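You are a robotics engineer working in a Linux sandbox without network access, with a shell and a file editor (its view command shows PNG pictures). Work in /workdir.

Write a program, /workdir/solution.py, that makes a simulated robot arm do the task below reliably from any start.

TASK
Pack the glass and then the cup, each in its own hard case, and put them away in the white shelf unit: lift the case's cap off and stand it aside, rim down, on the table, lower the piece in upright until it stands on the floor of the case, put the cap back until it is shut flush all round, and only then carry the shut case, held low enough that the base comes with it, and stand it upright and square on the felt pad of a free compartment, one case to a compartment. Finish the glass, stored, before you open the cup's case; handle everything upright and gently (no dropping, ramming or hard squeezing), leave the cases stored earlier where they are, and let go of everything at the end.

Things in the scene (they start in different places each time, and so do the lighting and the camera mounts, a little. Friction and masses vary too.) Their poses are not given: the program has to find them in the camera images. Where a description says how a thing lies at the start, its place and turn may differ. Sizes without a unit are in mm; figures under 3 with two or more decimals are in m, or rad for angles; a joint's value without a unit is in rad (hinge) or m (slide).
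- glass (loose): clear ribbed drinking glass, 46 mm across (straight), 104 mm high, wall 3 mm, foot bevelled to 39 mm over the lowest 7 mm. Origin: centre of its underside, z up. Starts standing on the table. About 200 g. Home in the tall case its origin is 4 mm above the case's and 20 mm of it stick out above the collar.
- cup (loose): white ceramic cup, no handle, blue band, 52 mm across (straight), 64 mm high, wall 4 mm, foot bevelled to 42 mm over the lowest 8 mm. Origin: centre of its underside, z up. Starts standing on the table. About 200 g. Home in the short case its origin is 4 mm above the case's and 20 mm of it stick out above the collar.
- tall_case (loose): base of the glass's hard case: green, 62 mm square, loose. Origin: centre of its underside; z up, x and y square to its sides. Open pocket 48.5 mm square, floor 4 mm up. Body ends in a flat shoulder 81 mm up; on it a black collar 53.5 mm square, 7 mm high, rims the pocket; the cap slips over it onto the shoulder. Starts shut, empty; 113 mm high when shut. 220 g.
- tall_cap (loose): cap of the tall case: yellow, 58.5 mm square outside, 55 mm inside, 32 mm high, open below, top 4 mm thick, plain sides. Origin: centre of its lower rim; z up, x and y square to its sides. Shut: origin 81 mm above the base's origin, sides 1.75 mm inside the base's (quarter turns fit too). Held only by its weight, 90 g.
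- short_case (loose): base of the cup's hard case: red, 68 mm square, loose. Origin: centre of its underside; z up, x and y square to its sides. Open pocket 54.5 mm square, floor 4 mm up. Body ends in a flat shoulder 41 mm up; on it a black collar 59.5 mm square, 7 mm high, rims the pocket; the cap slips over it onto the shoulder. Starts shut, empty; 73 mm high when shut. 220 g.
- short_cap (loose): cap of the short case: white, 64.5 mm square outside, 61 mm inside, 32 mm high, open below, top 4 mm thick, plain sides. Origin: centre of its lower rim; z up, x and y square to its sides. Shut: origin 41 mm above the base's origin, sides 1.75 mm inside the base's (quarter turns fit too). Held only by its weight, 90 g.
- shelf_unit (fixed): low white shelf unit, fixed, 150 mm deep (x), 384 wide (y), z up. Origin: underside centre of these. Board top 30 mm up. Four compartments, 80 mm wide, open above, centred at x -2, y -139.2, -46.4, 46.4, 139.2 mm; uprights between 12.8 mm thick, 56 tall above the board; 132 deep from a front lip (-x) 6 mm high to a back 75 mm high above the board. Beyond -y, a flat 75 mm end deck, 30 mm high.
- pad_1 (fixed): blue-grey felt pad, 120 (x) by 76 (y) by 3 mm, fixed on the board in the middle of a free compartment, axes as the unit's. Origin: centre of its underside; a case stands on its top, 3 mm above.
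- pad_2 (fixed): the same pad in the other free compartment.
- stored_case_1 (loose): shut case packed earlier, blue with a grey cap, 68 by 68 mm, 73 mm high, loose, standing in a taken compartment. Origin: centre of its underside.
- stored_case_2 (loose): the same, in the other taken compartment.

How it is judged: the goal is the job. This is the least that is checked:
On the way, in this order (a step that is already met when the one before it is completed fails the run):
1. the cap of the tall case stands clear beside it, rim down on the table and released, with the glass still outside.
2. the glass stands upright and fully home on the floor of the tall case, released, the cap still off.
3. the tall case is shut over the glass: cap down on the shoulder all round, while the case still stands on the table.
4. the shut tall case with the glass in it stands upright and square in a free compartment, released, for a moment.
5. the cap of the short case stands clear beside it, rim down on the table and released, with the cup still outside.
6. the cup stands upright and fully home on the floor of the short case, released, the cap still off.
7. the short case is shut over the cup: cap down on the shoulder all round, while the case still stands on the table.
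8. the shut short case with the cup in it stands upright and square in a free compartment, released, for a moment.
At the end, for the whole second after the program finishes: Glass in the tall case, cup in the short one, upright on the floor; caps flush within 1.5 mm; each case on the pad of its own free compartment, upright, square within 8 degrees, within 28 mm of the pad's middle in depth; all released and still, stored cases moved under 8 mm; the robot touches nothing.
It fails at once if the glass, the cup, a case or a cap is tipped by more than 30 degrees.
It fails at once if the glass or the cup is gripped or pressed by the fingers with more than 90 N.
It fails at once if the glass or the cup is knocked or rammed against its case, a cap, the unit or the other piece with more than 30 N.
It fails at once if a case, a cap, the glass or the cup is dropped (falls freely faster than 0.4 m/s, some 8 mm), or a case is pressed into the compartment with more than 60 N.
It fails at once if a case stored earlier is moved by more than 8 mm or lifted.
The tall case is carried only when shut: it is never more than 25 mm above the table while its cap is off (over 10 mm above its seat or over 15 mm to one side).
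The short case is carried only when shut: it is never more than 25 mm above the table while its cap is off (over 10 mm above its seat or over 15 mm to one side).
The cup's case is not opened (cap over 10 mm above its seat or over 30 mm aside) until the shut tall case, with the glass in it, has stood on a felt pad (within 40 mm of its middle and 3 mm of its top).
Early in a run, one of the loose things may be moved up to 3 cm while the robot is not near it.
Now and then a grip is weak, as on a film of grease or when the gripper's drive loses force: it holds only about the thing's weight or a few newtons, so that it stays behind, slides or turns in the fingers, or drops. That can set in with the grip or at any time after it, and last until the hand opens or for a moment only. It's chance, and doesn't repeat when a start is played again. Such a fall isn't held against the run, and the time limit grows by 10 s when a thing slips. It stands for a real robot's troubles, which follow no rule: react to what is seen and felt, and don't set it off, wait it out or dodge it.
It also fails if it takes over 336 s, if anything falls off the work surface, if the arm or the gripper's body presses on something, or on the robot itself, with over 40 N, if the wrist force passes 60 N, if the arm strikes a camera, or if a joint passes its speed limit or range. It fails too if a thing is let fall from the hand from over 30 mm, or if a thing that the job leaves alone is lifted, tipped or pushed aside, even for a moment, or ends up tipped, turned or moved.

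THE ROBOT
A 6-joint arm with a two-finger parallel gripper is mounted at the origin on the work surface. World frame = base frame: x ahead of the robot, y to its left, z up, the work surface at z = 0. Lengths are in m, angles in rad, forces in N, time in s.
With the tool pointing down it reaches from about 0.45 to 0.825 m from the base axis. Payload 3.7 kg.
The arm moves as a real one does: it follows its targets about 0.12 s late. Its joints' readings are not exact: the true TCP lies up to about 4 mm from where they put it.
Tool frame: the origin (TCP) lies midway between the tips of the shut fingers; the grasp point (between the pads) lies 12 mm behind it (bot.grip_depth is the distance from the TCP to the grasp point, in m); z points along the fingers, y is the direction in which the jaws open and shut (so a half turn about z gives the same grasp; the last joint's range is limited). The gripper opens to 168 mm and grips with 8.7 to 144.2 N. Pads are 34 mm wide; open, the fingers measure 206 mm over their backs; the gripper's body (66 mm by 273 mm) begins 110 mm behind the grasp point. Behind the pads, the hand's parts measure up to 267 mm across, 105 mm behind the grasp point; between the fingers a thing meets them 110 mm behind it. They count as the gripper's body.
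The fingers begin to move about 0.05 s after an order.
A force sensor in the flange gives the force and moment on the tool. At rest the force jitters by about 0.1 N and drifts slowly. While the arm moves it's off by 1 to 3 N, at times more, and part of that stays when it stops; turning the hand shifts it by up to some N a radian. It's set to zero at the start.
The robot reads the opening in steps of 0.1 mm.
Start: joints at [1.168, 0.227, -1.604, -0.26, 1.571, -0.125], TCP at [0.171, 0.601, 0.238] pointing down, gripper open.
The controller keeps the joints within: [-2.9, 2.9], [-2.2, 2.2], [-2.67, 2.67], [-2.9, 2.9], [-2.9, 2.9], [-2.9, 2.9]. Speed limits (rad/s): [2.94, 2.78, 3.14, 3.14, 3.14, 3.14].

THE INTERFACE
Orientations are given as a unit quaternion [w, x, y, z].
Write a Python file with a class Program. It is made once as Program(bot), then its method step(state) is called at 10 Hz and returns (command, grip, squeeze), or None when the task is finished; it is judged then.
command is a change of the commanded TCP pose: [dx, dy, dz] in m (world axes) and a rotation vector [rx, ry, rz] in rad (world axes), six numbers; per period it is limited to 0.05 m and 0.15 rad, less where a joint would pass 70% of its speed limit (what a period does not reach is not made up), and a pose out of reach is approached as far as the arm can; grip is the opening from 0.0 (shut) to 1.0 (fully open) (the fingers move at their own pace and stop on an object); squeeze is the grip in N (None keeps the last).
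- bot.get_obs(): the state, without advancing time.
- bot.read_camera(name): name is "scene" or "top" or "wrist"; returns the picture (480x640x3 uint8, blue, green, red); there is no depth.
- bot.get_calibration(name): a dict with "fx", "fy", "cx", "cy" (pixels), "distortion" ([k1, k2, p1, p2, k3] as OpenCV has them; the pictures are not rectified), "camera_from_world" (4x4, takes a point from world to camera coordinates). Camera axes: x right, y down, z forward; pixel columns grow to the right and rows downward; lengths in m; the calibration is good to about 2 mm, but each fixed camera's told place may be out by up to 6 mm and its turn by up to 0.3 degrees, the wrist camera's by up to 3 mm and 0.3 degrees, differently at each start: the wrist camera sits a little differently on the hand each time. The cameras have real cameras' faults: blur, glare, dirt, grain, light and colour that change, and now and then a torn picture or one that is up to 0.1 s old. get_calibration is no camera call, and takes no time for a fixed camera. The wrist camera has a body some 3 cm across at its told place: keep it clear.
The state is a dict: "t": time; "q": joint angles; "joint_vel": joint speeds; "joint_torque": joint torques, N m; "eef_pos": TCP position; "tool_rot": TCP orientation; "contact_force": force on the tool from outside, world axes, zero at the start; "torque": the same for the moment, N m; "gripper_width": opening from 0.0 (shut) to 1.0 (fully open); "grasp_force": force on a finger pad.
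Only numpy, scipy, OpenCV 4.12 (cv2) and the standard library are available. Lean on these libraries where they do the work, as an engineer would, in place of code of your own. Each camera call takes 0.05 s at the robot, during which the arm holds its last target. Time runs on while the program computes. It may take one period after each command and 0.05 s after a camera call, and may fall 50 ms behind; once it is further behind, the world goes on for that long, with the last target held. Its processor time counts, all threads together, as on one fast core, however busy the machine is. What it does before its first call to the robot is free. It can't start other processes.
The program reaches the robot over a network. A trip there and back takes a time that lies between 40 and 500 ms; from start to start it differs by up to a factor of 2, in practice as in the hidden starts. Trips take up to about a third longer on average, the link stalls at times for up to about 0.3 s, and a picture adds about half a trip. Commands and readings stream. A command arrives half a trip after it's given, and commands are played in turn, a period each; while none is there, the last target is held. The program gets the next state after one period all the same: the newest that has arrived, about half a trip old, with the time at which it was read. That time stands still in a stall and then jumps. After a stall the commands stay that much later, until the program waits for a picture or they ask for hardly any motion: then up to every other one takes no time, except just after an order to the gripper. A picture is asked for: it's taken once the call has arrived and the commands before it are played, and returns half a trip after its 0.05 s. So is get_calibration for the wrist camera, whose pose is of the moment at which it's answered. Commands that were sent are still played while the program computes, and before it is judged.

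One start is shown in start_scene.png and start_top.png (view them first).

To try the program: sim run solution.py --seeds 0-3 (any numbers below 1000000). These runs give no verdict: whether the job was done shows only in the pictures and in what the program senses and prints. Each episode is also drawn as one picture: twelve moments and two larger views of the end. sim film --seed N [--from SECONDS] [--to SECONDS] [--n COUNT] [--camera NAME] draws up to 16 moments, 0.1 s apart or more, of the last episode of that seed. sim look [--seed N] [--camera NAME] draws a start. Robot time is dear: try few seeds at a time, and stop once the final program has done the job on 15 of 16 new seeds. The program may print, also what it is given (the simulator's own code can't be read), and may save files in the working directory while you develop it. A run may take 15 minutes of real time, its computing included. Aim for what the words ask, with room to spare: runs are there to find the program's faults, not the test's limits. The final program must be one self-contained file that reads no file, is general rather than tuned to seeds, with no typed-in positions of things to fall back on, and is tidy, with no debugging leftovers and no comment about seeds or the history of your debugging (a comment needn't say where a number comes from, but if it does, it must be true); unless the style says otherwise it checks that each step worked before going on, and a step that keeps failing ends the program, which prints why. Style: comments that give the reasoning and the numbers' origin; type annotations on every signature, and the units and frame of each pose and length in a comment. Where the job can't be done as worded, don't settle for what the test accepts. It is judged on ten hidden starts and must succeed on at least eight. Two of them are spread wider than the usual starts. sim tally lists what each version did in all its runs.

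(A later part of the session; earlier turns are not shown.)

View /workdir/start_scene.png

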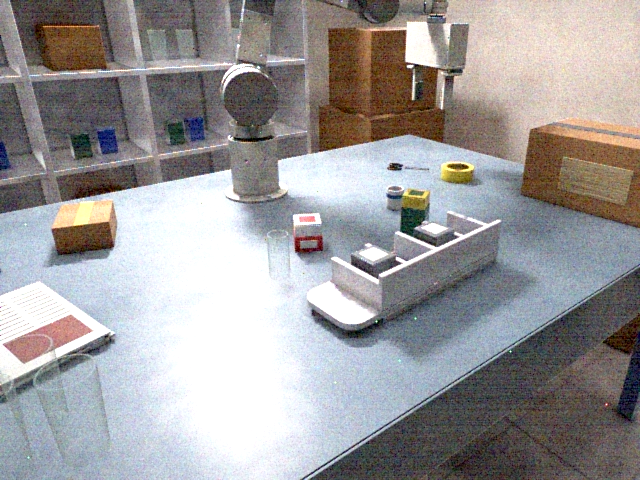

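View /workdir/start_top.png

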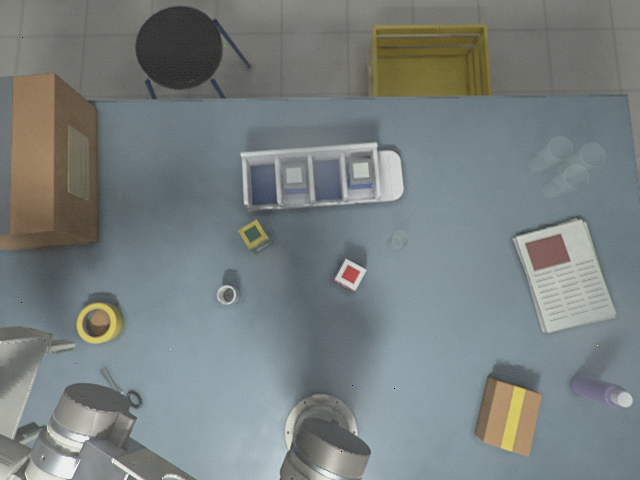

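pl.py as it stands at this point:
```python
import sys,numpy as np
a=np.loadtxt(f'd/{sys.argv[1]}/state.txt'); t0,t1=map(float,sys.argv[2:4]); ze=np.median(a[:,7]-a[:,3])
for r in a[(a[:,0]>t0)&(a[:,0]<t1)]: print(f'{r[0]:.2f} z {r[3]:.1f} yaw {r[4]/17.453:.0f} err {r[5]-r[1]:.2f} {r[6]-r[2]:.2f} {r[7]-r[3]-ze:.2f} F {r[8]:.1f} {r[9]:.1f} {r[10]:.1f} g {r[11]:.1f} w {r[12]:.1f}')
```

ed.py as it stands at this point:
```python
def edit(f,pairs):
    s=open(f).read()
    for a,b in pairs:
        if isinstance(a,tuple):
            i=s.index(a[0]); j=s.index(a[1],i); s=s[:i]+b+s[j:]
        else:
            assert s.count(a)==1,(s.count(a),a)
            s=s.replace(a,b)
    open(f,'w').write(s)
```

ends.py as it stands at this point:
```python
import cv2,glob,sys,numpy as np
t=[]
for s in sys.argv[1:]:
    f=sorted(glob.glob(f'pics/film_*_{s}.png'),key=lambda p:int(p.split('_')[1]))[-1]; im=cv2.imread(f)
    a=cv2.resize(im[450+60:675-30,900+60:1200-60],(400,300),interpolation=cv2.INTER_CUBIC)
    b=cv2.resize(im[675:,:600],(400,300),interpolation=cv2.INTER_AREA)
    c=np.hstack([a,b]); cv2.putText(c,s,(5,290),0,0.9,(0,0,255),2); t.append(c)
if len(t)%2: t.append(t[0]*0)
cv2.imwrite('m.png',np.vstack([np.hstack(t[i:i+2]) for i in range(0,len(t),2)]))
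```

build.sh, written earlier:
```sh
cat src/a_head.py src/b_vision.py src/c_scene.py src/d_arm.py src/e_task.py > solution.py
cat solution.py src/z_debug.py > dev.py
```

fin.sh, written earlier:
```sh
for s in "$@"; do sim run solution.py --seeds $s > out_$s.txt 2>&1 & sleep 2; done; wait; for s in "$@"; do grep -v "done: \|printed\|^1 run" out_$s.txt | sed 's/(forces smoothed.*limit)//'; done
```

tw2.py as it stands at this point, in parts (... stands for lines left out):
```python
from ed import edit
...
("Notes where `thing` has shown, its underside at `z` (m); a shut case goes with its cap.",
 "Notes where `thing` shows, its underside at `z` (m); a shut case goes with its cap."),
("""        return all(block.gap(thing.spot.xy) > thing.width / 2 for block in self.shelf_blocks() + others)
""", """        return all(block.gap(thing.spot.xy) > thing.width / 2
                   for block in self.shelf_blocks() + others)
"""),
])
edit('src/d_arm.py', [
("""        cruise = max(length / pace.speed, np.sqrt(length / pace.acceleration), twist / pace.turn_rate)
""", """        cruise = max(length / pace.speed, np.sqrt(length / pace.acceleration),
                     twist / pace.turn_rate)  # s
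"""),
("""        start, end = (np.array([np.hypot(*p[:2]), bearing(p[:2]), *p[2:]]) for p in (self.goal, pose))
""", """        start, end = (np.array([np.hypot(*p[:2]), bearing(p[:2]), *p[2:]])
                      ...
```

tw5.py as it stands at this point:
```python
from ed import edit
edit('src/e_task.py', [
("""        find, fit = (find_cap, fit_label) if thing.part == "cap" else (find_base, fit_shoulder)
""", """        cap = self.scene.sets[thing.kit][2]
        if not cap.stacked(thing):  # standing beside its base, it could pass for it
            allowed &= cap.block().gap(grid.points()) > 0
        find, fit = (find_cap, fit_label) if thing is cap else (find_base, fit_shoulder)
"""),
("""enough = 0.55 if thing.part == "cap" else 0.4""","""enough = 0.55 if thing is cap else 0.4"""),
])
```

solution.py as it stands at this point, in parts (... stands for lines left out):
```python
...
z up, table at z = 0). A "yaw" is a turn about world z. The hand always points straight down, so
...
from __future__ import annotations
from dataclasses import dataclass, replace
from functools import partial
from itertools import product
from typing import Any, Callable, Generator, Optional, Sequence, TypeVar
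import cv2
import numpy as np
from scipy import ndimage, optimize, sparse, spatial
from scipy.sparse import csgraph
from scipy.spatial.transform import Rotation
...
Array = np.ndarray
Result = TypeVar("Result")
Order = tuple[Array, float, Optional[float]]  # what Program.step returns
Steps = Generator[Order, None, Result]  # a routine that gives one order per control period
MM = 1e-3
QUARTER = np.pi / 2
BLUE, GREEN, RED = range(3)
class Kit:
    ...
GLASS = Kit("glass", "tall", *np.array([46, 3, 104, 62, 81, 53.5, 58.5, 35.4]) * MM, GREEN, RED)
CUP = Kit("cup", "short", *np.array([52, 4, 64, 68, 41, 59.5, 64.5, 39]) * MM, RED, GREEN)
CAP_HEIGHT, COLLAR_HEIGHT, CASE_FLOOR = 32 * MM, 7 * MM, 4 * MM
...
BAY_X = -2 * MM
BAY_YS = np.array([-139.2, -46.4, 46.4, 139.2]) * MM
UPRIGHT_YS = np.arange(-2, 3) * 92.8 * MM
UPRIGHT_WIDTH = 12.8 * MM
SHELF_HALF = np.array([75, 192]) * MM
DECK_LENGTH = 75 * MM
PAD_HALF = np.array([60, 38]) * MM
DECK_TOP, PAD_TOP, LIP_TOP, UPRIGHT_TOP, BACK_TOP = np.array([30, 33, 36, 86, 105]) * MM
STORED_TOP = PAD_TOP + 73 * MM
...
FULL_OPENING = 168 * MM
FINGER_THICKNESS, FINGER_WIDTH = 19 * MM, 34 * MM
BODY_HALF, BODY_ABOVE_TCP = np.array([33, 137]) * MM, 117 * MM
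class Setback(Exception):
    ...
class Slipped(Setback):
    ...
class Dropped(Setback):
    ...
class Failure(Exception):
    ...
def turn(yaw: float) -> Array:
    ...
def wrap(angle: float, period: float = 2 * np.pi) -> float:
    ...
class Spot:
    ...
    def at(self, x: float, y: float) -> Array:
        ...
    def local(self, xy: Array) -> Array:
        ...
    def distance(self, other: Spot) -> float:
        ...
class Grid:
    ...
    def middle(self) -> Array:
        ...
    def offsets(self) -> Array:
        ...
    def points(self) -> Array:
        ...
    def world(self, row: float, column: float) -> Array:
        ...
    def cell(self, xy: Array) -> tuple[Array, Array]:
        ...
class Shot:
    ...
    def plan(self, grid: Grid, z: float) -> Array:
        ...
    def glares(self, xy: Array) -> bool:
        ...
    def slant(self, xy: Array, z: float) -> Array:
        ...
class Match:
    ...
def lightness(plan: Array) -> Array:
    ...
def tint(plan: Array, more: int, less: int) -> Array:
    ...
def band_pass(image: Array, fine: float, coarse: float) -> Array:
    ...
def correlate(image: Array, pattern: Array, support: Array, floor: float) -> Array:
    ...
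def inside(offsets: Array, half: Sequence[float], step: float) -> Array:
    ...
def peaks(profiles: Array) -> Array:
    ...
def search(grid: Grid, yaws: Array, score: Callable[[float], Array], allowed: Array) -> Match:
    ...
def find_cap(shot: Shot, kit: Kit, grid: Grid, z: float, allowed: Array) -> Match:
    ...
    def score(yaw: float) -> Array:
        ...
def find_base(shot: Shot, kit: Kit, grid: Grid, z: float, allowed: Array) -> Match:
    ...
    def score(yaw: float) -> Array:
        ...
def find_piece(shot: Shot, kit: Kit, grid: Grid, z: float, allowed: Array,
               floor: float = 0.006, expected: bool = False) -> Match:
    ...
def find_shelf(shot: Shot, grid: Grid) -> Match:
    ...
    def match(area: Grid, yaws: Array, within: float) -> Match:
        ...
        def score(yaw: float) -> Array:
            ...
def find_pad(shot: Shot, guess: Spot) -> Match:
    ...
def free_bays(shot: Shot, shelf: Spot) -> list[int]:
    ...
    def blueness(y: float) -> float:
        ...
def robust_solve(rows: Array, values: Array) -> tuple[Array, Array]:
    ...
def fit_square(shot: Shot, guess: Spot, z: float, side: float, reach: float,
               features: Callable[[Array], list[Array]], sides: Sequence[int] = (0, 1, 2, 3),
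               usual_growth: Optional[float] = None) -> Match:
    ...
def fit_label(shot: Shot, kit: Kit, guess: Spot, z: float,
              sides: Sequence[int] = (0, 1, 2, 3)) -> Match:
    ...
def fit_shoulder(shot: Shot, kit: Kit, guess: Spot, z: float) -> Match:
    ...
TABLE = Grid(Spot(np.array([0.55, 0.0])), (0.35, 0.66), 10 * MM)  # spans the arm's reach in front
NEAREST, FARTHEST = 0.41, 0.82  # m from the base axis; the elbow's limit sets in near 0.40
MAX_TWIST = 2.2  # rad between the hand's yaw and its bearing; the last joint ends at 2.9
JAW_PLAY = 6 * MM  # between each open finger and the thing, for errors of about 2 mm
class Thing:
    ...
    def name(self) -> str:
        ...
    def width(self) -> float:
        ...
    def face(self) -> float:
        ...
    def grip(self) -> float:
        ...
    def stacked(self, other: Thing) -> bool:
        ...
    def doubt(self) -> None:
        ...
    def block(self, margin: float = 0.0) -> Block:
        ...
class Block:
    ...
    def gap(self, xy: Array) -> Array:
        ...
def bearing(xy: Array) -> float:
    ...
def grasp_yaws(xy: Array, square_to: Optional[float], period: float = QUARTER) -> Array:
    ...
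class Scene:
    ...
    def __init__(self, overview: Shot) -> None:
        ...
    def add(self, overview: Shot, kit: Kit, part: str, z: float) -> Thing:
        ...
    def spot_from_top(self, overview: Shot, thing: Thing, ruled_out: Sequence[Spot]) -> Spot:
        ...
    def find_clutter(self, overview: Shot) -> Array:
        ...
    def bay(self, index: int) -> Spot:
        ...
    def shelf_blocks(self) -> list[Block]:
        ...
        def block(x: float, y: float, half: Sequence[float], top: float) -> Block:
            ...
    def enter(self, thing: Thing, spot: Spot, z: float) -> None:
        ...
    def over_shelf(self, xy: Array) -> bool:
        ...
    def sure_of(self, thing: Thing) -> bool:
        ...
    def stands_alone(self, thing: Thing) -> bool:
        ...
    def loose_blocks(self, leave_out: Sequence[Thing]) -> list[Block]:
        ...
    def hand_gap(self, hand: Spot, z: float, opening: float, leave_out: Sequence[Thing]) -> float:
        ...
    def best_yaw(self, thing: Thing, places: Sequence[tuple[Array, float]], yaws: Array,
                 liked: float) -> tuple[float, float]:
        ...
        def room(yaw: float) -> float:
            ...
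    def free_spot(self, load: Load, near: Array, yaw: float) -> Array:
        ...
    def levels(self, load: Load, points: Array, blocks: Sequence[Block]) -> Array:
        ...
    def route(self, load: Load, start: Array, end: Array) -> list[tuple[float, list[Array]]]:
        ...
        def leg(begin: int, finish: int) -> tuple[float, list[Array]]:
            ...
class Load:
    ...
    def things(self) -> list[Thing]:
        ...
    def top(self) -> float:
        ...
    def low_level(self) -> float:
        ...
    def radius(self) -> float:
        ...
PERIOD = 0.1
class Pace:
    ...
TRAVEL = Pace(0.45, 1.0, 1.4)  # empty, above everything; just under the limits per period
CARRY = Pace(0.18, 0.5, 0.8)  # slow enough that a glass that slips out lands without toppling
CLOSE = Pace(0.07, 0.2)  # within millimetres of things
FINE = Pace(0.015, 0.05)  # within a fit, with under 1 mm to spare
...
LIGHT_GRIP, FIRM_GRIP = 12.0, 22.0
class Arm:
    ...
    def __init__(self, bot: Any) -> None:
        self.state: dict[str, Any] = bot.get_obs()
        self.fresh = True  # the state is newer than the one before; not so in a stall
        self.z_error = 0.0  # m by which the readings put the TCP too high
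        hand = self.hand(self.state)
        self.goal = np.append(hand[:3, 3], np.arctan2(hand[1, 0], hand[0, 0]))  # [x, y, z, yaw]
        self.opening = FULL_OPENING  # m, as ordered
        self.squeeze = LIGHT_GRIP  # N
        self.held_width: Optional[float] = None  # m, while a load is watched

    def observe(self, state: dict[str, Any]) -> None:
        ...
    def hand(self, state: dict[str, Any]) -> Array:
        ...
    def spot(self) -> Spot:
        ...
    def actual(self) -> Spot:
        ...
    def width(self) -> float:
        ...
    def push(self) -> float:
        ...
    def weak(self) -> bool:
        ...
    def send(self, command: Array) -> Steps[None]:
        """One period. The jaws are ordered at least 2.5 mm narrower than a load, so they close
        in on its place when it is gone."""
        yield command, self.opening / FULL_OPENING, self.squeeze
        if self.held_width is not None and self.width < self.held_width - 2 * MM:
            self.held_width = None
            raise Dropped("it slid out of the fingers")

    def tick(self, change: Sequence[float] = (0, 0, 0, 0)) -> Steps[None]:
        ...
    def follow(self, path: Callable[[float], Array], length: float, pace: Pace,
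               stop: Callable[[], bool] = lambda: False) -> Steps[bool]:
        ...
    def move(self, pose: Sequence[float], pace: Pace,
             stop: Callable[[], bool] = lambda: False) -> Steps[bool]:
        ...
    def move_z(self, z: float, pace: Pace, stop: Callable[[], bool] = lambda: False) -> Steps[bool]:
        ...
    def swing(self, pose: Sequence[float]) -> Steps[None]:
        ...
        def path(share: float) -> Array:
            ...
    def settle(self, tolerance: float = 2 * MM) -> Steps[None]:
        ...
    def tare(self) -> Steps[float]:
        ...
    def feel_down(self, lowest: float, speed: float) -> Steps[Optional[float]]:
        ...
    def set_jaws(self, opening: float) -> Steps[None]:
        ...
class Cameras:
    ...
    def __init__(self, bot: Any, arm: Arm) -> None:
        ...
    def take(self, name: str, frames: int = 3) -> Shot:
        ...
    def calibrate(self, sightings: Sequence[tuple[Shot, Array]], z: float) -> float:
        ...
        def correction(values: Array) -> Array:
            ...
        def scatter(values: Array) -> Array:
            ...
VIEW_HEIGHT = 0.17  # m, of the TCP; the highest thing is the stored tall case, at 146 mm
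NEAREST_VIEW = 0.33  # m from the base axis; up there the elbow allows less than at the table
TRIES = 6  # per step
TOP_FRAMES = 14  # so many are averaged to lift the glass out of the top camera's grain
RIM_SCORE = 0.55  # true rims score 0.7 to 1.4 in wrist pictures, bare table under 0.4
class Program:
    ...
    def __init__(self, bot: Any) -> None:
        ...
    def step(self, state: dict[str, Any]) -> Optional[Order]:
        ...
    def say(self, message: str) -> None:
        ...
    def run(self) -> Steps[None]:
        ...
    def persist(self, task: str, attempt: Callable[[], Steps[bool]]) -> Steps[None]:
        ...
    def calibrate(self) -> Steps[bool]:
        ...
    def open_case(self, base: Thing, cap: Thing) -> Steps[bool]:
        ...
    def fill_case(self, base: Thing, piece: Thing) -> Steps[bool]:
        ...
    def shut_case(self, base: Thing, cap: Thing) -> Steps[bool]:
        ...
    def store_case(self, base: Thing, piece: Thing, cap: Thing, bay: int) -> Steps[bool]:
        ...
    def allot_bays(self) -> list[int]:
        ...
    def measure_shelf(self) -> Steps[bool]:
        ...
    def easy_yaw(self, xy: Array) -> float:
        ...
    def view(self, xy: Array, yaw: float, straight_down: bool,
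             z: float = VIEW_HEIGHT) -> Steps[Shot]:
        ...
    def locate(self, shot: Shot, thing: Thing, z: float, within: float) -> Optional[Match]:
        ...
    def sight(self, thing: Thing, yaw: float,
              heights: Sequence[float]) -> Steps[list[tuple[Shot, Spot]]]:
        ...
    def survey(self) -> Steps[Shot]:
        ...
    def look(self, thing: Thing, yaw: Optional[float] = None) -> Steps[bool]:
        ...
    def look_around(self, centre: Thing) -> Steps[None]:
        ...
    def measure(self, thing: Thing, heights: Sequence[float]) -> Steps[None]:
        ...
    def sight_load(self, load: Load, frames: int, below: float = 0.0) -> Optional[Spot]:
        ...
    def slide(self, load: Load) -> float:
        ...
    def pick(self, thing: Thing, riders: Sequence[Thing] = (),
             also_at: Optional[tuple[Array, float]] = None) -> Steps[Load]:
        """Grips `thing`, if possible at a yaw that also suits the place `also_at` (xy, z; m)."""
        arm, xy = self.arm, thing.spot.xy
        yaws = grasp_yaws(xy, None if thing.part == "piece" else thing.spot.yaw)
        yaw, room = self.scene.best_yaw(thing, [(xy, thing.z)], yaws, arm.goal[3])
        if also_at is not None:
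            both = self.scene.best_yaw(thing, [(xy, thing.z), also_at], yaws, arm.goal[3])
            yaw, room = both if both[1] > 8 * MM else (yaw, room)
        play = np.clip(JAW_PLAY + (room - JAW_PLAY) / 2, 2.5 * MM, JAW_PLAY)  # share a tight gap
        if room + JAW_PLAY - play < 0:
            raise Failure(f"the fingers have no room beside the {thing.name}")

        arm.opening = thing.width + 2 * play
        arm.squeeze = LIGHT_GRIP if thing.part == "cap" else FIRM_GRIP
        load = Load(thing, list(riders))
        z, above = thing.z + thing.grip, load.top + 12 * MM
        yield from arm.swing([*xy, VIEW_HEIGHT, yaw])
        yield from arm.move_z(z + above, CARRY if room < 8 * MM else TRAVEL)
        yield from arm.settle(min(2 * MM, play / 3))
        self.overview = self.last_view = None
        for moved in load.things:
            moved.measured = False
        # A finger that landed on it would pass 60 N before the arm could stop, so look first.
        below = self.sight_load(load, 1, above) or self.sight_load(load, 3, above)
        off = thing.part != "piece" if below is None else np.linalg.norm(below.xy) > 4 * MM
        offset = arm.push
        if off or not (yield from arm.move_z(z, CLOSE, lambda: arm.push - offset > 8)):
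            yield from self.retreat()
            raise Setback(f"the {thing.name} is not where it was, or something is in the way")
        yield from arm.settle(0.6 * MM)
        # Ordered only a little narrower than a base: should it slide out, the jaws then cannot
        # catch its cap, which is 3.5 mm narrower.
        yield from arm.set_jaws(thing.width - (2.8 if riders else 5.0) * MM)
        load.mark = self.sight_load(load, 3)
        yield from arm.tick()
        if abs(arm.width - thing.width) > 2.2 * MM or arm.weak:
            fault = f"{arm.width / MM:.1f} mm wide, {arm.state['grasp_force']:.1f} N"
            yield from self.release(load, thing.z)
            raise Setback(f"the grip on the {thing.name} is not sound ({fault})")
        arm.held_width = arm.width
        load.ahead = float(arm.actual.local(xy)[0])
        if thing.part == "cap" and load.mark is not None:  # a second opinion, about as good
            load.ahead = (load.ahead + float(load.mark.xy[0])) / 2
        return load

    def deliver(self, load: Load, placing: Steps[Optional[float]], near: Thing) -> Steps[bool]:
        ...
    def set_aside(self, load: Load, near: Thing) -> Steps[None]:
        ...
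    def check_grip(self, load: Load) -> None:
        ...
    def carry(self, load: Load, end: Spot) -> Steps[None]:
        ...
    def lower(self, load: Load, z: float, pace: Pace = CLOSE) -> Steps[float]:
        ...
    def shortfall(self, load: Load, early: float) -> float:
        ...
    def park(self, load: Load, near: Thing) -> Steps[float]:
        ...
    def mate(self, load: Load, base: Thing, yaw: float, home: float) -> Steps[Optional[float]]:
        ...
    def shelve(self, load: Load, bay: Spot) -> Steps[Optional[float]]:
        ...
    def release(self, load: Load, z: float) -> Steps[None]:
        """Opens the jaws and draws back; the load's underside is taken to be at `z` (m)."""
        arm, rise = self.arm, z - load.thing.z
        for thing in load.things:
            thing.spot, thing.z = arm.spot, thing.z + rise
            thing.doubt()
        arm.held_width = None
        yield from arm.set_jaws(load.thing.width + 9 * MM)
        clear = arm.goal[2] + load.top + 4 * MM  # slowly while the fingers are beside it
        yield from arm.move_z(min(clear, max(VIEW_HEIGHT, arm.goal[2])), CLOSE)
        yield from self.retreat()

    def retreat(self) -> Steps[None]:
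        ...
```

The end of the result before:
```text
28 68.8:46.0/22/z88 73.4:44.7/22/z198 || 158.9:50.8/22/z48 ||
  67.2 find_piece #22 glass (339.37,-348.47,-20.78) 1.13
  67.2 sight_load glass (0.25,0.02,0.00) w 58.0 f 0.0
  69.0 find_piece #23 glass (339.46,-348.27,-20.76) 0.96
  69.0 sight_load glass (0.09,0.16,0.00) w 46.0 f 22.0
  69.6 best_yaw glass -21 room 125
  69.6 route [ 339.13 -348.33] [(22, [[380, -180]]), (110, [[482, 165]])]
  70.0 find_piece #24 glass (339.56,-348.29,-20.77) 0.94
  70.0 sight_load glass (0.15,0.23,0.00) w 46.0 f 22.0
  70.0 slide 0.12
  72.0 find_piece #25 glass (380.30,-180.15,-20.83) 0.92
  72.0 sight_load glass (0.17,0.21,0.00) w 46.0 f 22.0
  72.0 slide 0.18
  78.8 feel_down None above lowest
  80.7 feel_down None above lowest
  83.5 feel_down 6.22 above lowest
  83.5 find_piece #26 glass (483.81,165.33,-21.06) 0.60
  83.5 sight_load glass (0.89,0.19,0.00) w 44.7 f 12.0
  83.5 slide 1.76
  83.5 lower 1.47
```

```bash
cd /workdir && cat out_117.txt; sim film --seed 117 --from 66.4 --to 69.4 --n 16 --camera wrist; python3 pl.py r28 72.2 74.2
```

View /workdir/pics/part_3_117.png

```text
seed 117: ran (223.89 s, 5.1 s of it while the program computed)
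  peaks (forces smoothed over 0.04 s; joint_speed as a share of its limit): {'wrist_N': 12.26, 'joint_speed': 0.49}
  printed:
      26.8 s  done: calibrate the hand
      31.1 s  done: measure the shelf unit
      34.5 s  done: find the cup
      37.4 s  done: find the glass
      58.2 s  done: open the tall case
      68.7 s  setback in 'put the glass in': the glass was lost: it slid out of the fingers
      93.0 s  done: put the glass in
     111.4 s  done: shut the tall case
     130.6 s  done: store the tall case
     152.6 s  done: open the short case
     161.9 s  setback in 'put the cup in': the grip on the cup is not sound (50.6 mm wide, 11.9 N)
     184.2 s  done: put the cup in
     202.8 s  done: shut the short case
     222.1 s  done: store the short case
     222.1 s  both cases are packed and stored
seed 117 drawn, picture: /workdir/pics/film_60_117.png
1 run
picture: /workdir/pics/part_3_117.png
72.26 z 111.0 yaw -21 err 0.02 -0.24 -1.25 F -0.8 -1.8 -2.5 g 22.0 w 46.0
72.36 z 115.0 yaw -21 err -0.45 0.10 -5.51 F -0.5 -1.8 -3.0 g 22.0 w 46.0
72.46 z 123.8 yaw -21 err -1.44 0.83 -13.40 F -0.4 -1.8 -4.0 g 22.0 w 46.0
72.56 z 137.3 yaw -21 err -1.43 0.82 -21.31 F -1.0 -1.7 -3.8 g 22.0 w 46.0
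72.66 z 154.0 yaw -21 err -1.17 0.64 -27.36 F -0.3 -2.4 -3.7 g 22.0 w 46.0
72.76 z 170.7 yaw -21 err -0.75 0.34 -29.00 F 0.5 -2.2 -2.3 g 22.0 w 46.0
72.85 z 184.2 yaw -21 err -0.14 -0.13 -26.52 F -0.5 -1.7 -2.4 g 22.0 w 46.0
72.96 z 193.0 yaw -21 err 0.45 -0.54 -17.37 F -0.9 -3.0 -1.6 g 22.0 w 46.0
73.06 z 197.1 yaw -21 err 0.68 -0.72 -8.94 F -0.1 -2.5 -0.9 g 22.0 w 46.0
73.16 z 198.0 yaw -21 err 0.62 -0.67 -2.75 F 0.1 -1.6 -0.9 g 22.0 w 46.0
73.26 z 198.0 yaw -21 err -0.07 -1.25 -0.66 F -0.4 -1.7 -1.2 g 22.0 w 46.0
73.36 z 198.0 yaw -21 err -1.54 -4.38 -0.77 F -0.4 -2.0 -2.7 g 22.0 w 44.7
73.46 z 198.0 yaw -21 err -3.45 -10.65 -1.00 F -0.2 -3.5 -2.0 g 22.0 w 44.7
73.56 z 198.0 yaw -21 err -5.17 -18.32 -0.44 F -1.2 -3.1 -2.8 g 22.0 w 44.7
73.66 z 198.0 yaw -21 err -6.65 -24.04 -0.08 F -0.8 -3.1 -2.3 g 22.0 w 44.7
73.75 z 198.0 yaw -21 err -7.81 -27.78 -0.00 F -1.6 -2.5 -1.7 g 22.0 w 44.7
73.86 z 198.0 yaw -21 err -7.45 -26.97 0.24 F -0.8 -2.4 -2.4 g 22.0 w 44.7
73.96 z 198.0 yaw -21 err -7.40 -26.80 0.32 F -0.7 -3.0 -2.0 g 22.0 w 44.7
74.06 z 198.0 yaw -21 err -7.80 -26.50 0.15 F 0.4 -1.9 -2.4 g 22.0 w 44.7
74.16 z 198.0 yaw -21 err -8.60 -26.14 -0.52 F -0.8 -2.6 -2.6 g 22.0 w 44.7
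```

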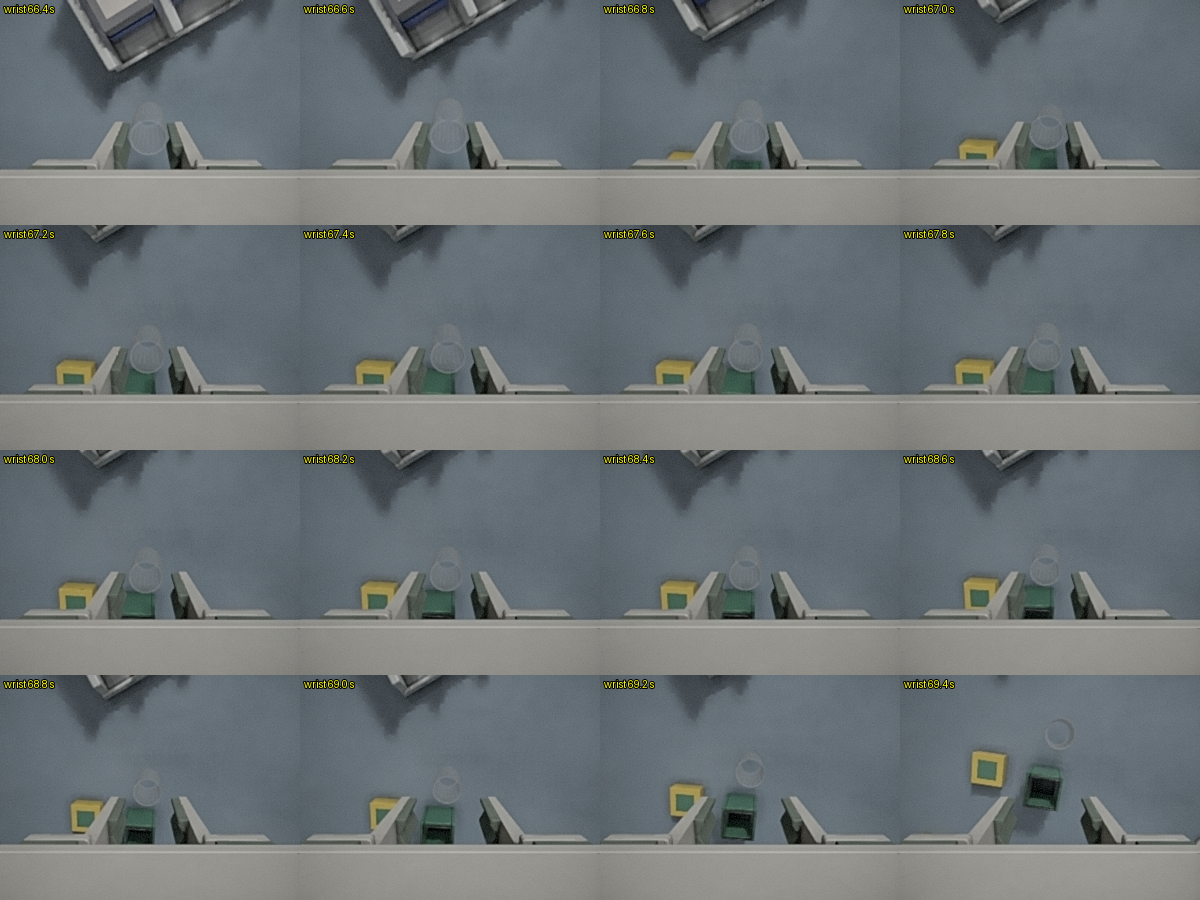

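```bash
cd /workdir && cat > tw6.py <<'EOF'
from ed import edit
edit('src/d_arm.py', [
("""        self.held_width: Optional[float] = None  # m, while a load is watched
""","""        self.holding = False  # a load is in the fingers, and is watched
"""),
("""        \"\"\"One period. The jaws are ordered at least 2.5 mm narrower than a load, so they close
        in on its place when it is gone.\"\"\"
""","""        \"\"\"One period. The jaws are ordered narrower than a load, so they reach their order
        only when it is gone. Less of a change proves nothing: a rim can settle 1.5 mm into them.\"\"\"
"""),
("""        if self.held_width is not None and self.width < self.held_width - 2 * MM:
            self.held_width = None
""","""        if self.holding and self.width < self.opening + 0.8 * MM:
            self.holding = False
"""),
])
edit('src/e_task.py', [("arm.held_width = arm.width","arm.holding = True"),("arm.held_width = None","arm.holding = False")])
EOF
python3 tw6.py && sh build.sh && awk 'length>100' solution.py; grep -n held_width solution.py; python3 - <<'EOF'
import numpy as np
# does the free jaw really reach its order?  look at past drops
for r in (5,6,7,8):
    S=np.loadtxt(f'/workdir/d/r{r}/state.txt'); g=S[:,-2]; w=S[:,-1]
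    for i in range(1,len(g)-4):
        if g[i-1]>2 and w[i]<w[i-1]-1.8 and w[i-1]>40 and g[i]<2: print(r,S[i,0],w[i-1:i+4],g[i-1:i+4])
EOF
grep -h lost d/r*/log.txt; sed -n '/def sight(/,/def survey/p' solution.py
```

```text
5 94.7167 [58.29 54.62 53.83 63.   67.06] [8.98 0.   0.   0.   0.  ]
5 103.7833 [58.29 54.49 53.83 63.66 66.93] [8.98 0.   0.   0.   0.  ]
7 63.7667 [44.67 42.57 41.13 48.46 54.23] [8.99 0.   0.   0.   0.  ]
  96.6 ## setback in 'shut the tall case': the tall case's cap was lost: it slid out of the fingers
 105.8 ## setback in 'shut the tall case': the tall case's cap was lost: it slid out of the fingers
  65.5 ## setback in 'put the glass in': the glass was lost: it slid out of the fingers
    def sight(self, thing: Thing, yaw: float,
              heights: Sequence[float]) -> Steps[list[tuple[Shot, Spot]]]:
        """Finds `thing` and enters it as it first shows, at the nearest of the `heights` (m, of its
        underside) that fits. If its height is still in doubt, it is sighted a second time.

        The first view is from straight above, where its height hardly matters and no side shows,
        the second is with the TCP above it, and the others are for getting out of glare.
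        """
        ruled_out: list[Spot] = []
        for _ in range(8):
            side = bearing(thing.spot.xy)
            twist = np.clip(yaw - side, -MAX_TWIST, MAX_TWIST)
            others = [(wrap(twist + change, 4.0), False) for change in (1.33, -1.33)]
            sightings: list[tuple[Shot, Spot]] = []
            for twist, straight_down in [(twist, True), (twist, False), *others]:
                aim = thing.spot
                shot = self.last_view  # a base and the piece in it share one picture
                if not (straight_down and shot and aim.distance(Spot(shot.pose[:2, 3])) < 8 * MM):
                    shot = yield from self.view(aim.xy, side + twist, straight_down)
                guesses = [(12 * MM, thing.z)] if sightings else product(
                    (45 * MM, 110 * MM), sorted(heights, key=lambda z: abs(z - thing.z)))
                found, z = next(((match, z) for within, z in guesses
                                 if (match := self.locate(shot, thing, z, within))), (None, 0.0))
                if found is None:
                    if sightings or (thing.part == "piece" and shot.glares(aim.xy)):
                        continue
                    break
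                if not sightings:
                    self.scene.enter(thing, found.spot, z)
                    if found.spot.distance(aim) > 15 * MM:
                        break  # too far off the middle to be exact: aim again
                sightings.append((shot, found.spot))
                on_table = thing.z == 0 and self.scene.stands_alone(thing)
                if len(sightings) == 2 or len(heights) == 1 or on_table:
                    thing.seen = True
                    return sightings
            self.last_view = None
            if sightings:
                raise Setback(f"the {thing.name} shows from one side only")
            if thing.spot is aim:
                if self.overview is not None:  # or that picture would lead here again
                    ruled_out.append(aim)
                overview = yield from self.survey()
                likeliest = self.scene.spot_from_top(overview, thing, ruled_out)
                self.scene.enter(thing, likeliest, thing.z)
        raise Failure(f"the {thing.name} is nowhere to be found")

    def survey(self) -> Steps[Shot]:
```

```bash
cd /workdir && md5sum solution.py && sh fin.sh 120 121 122 123 && sh fin.sh 124 125 126 127
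```

```text
972eb9964473094f76a9eb1bd264a5ca  solution.py
seed 120: ran (243.59 s, 7.37 s of it while the program computed)
  peaks : {'wrist_N': 9.5, 'joint_speed': 0.48}
      77.5 s  setback in 'put the glass in': the glass was lost: it slid out of the fingers
     200.8 s  setback in 'shut the short case': the grip on the short case's cap is not sound (64.4 mm wide, 2.9 N)
     241.8 s  both cases are packed and stored
seed 120 drawn, picture: /workdir/pics/film_62_120.png
seed 121: ran (222.45 s, 5.1 s of it while the program computed)
  peaks : {'wrist_N': 13.27, 'joint_speed': 0.49}
     160.6 s  setback in 'put the cup in': the cup slipped: it has moved in the fingers
     220.6 s  both cases are packed and stored
seed 121 drawn, picture: /workdir/pics/film_63_121.png
seed 122: ran (225.46 s, 4.83 s of it while the program computed)
  peaks : {'wrist_N': 12.52, 'joint_speed': 0.5}
     223.3 s  both cases are packed and stored
seed 122 drawn, picture: /workdir/pics/film_64_122.png
seed 123: ran (206.64 s, 4.83 s of it while the program computed)
  peaks : {'wrist_N': 10.15, 'joint_speed': 0.48}
     204.8 s  both cases are packed and stored
seed 123 drawn, picture: /workdir/pics/film_65_123.png
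seed 124: ran (224.38 s, 5.16 s of it while the program computed)
  peaks : {'wrist_N': 12.1, 'joint_speed': 0.49}
     222.4 s  both cases are packed and stored
seed 124 drawn, picture: /workdir/pics/film_66_124.png
seed 125: ran (259.95 s, 5.12 s of it while the program computed)
  peaks : {'wrist_N': 8.41, 'joint_speed': 0.48}
      52.4 s  setback in 'open the tall case': the grip on the tall case's cap is not sound (58.6 mm wide, 3.2 N)
     113.1 s  setback in 'shut the tall case': the grip on the tall case's cap is not sound (58.6 mm wide, 2.6 N)
     258.0 s  both cases are packed and stored
seed 125 drawn, picture: /workdir/pics/film_67_125.png
seed 126: ran (227.87 s, 4.88 s of it while the program computed)
  peaks : {'wrist_N': 12.34, 'joint_speed': 0.49}
     225.9 s  both cases are packed and stored
seed 126 drawn, picture: /workdir/pics/film_68_126.png
seed 127: ran (226.41 s, 5.33 s of it while the program computed)
  peaks : {'wrist_N': 10.93, 'joint_speed': 0.49}
     184.9 s  setback in 'shut the short case': the grip on the short case's cap is not sound (64.4 mm wide, 9.9 N)
     224.6 s  both cases are packed and stored
seed 127 drawn, picture: /workdir/pics/film_69_127.png
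```

```bash
cd /workdir && sh fin.sh 128 129 130 131 && sh fin.sh 132 133 134 135; cat out_120.txt; sim film --seed 120 --from 72.5 --to 80 --n 16 --camera wrist
```

```text
seed 128: ran (229.71 s, 5.44 s of it while the program computed)
  peaks : {'wrist_N': 13.35, 'joint_speed': 0.49}
     227.8 s  both cases are packed and stored
seed 128 drawn, picture: /workdir/pics/film_70_128.png
seed 129: ran (225.59 s, 5.28 s of it while the program computed)
  peaks : {'wrist_N': 13.85, 'joint_speed': 0.48}
     223.8 s  both cases are packed and stored
seed 129 drawn, picture: /workdir/pics/film_71_129.png
seed 130: ran (218.83 s, 5.05 s of it while the program computed)
  peaks : {'wrist_N': 13.85, 'joint_speed': 0.56}
     217.0 s  both cases are packed and stored
seed 130 drawn, picture: /workdir/pics/film_72_130.png
seed 131: ran (236.46 s, 6.11 s of it while the program computed)
  peaks : {'wrist_N': 10.07, 'joint_speed': 0.48}
     116.4 s  setback in 'store the tall case': the grip on the tall case's base is not sound (62.0 mm wide, 11.3 N)
     211.0 s  setback in 'store the short case': the grip on the short case's base is not sound (68.0 mm wide, 4.9 N)
     234.6 s  both cases are packed and stored
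seed 131 drawn, picture: /workdir/pics/film_73_131.png
seed 132: ran (205.72 s, 4.81 s of it while the program computed)
  peaks : {'wrist_N': 13.39, 'joint_speed': 0.48}
     204.0 s  both cases are packed and stored
seed 132 drawn, picture: /workdir/pics/film_74_132.png
seed 133: ran (208.95 s, 4.97 s of it while the program computed)
  peaks : {'wrist_N': 10.7, 'joint_speed': 0.49}
     207.1 s  both cases are packed and stored
seed 133 drawn, picture: /workdir/pics/film_75_133.png
seed 134: ran (230.97 s, 5.09 s of it while the program computed)
  peaks : {'wrist_N': 10.87, 'joint_speed': 0.47}
     229.1 s  both cases are packed and stored
seed 134 drawn, picture: /workdir/pics/film_76_134.png
seed 135: ran (208.17 s, 5.03 s of it while the program computed)
  peaks : {'wrist_N': 13.69, 'joint_speed': 0.5}
     206.3 s  both cases are packed and stored
seed 135 drawn, picture: /workdir/pics/film_77_135.png
seed 120: ran (243.59 s, 7.37 s of it while the program computed)
  peaks (forces smoothed over 0.04 s; joint_speed as a share of its limit): {'wrist_N': 9.5, 'joint_speed': 0.48}
  printed:
      28.5 s  done: calibrate the hand
      32.4 s  done: measure the shelf unit
      40.9 s  done: find the cup
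      43.3 s  done: find the glass
      64.4 s  done: open the tall case
      77.5 s  setback in 'put the glass in': the glass was lost: it slid out of the fingers
     103.9 s  done: put the glass in
     123.0 s  done: shut the tall case
     142.8 s  done: store the tall case
     162.7 s  done: open the short case
     193.5 s  done: put the cup in
     200.8 s  setback in 'shut the short case': the grip on the short case's cap is not sound (64.4 mm wide, 2.9 N)
     221.2 s  done: shut the short case
     241.8 s  done: store the short case
     241.8 s  both cases are packed and stored
seed 120 drawn, picture: /workdir/pics/film_62_120.png
1 run
picture: /workdir/pics/part_4_120.png
```

View /workdir/pics/part_4_120.png

```bash
cd /workdir && python3 ends.py 120 121 122 123 124 125 126 127 && cp m.png m1.png && python3 ends.py 128 129 130 131 132 133 134 135; sim tally; md5sum solution.py
```

View /workdir/m1.png

View /workdir/m.png

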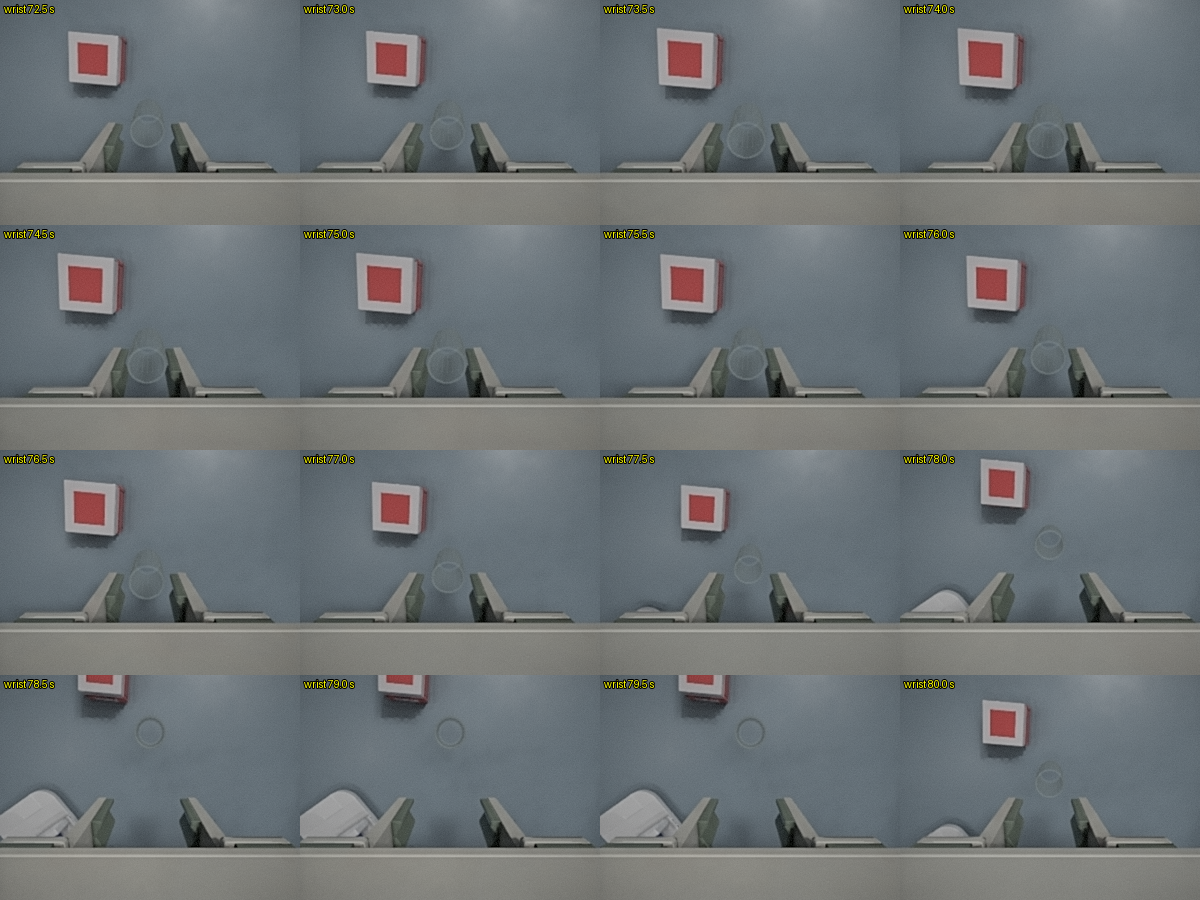

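```text
versions 1-8: 27 runs
version 9, dev.py: 2 runs, on seeds 2,13; peak wrist force 20 N, highest fall 0 mm, largest shift of a thing to be left alone 0 mm
version 10, dev.py: 4 runs, on seeds 1,9,11,15; peak wrist force 18 N, highest fall 0 mm, largest shift of a thing to be left alone 0 mm
version 11, dev.py: 4 runs, on seeds 1,4,12,19; peak wrist force 13 N, highest fall 1 mm, largest shift of a thing to be left alone 0 mm
version 12, devC.py: 1 runs, on seeds 12; peak wrist force 13 N, highest fall 0 mm, largest shift of a thing to be left alone 0 mm
version 13, devA.py: 1 runs, on seeds 12; peak wrist force 7 N, highest fall 0 mm, largest shift of a thing to be left alone 0 mm
version 14, devB.py: 1 runs, on seeds 12; peak wrist force 19 N, highest fall 0 mm, largest shift of a thing to be left alone 0 mm
version 15, dev.py: 12 runs, on seeds 100-111; peak wrist force 20 N, highest fall 1 mm, largest shift of a thing to be left alone 0 mm
version 16, solution.py: 4 runs, on seeds 112-115; peak wrist force 15 N, highest fall 1 mm, largest shift of a thing to be left alone 0 mm
version 17, dev.py: 1 runs, on seeds 112; peak wrist force 13 N, highest fall 0 mm, largest shift of a thing to be left alone 0 mm
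version 18, dev.py: 1 runs, on seeds 112; peak wrist force 11 N, highest fall 0 mm, largest shift of a thing to be left alone 0 mm
version 19, solution.py: 3 runs, on seeds 116-118; peak wrist force 24 N, highest fall 2 mm, largest shift of a thing to be left alone 0 mm
version 20, solution.py as it stands: 16 runs, on seeds 120-135; peak wrist force 14 N, highest fall 0 mm, largest shift of a thing to be left alone 0 mm
972eb9964473094f76a9eb1bd264a5ca  solution.py
```

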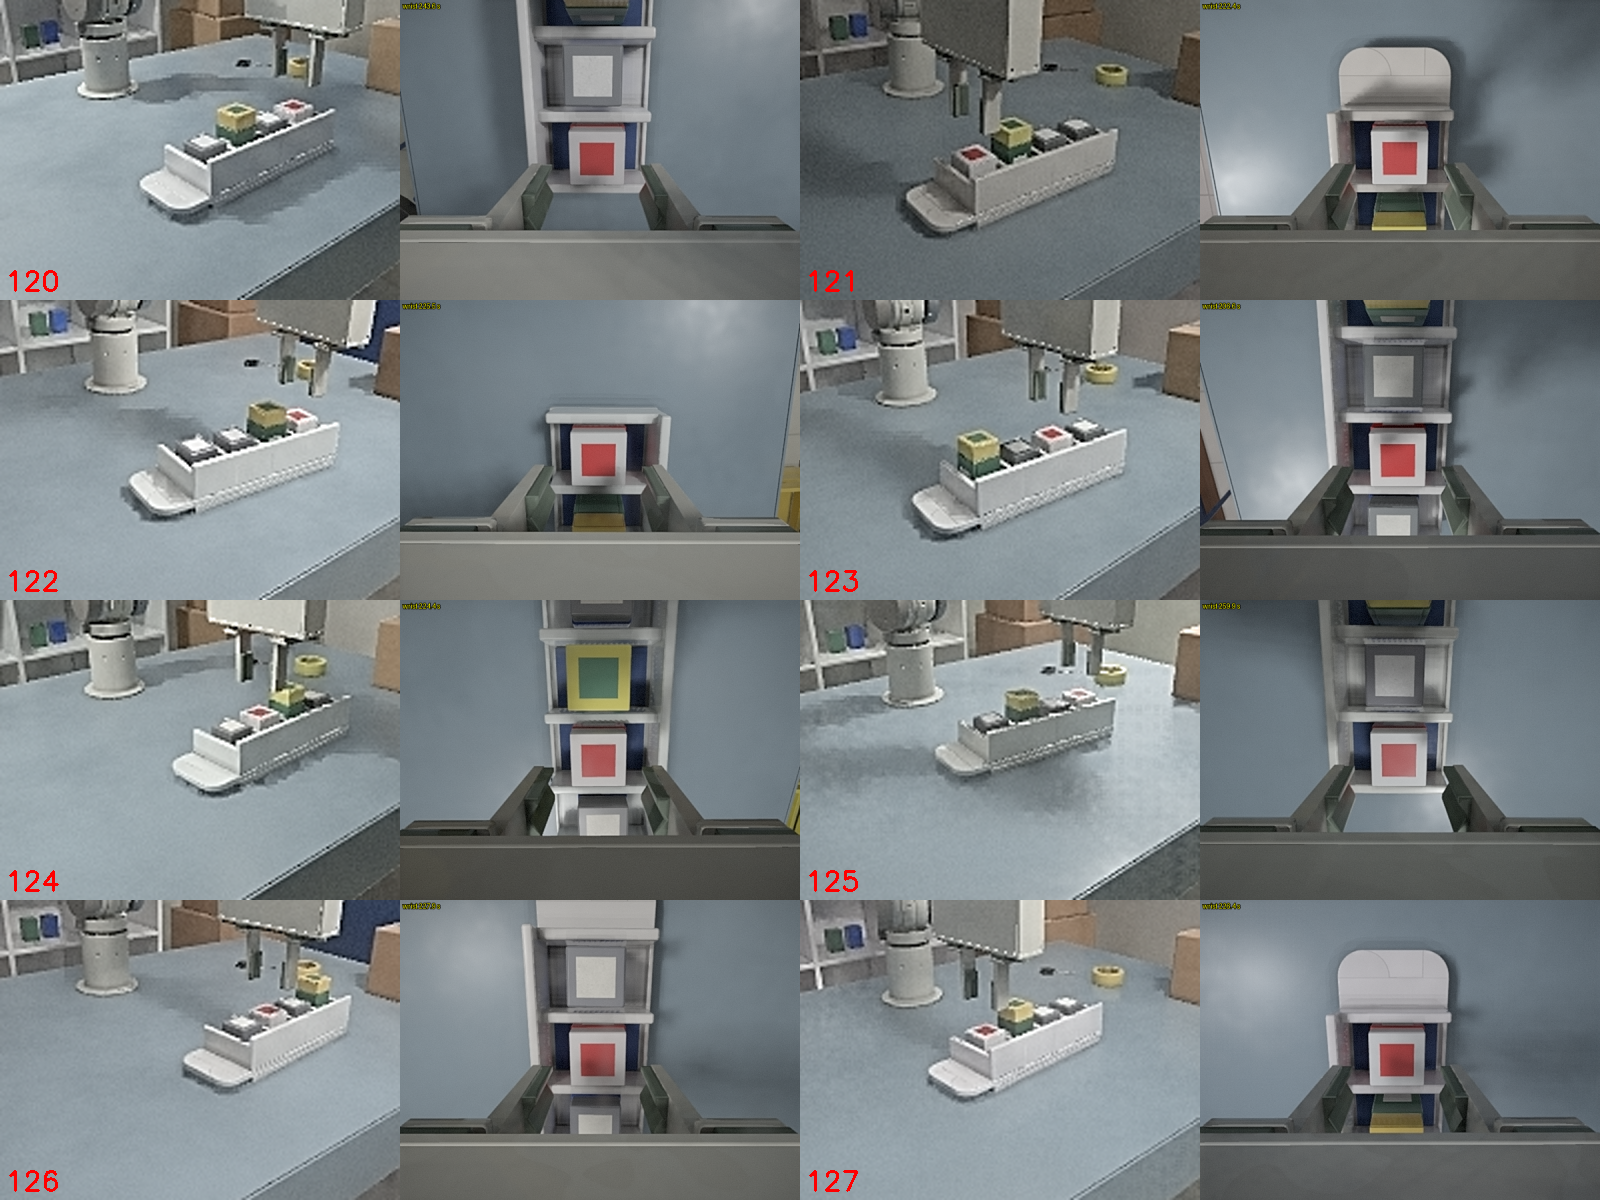

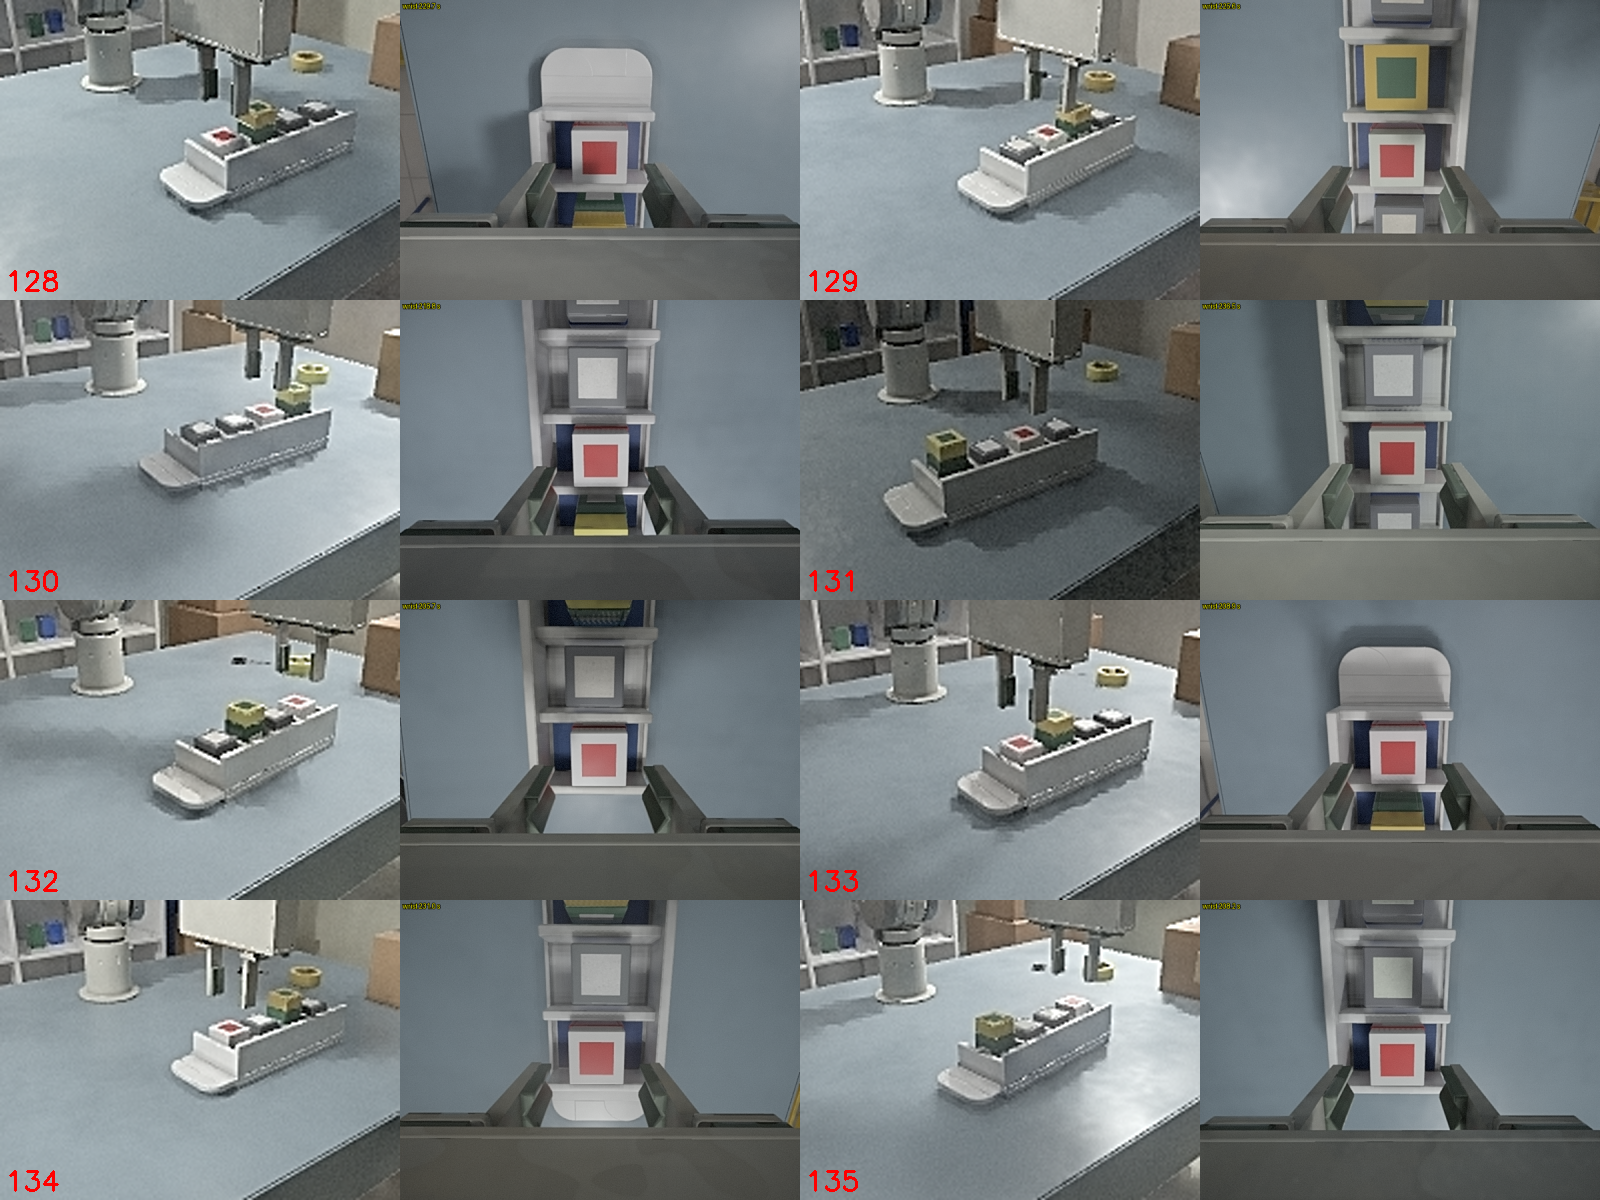

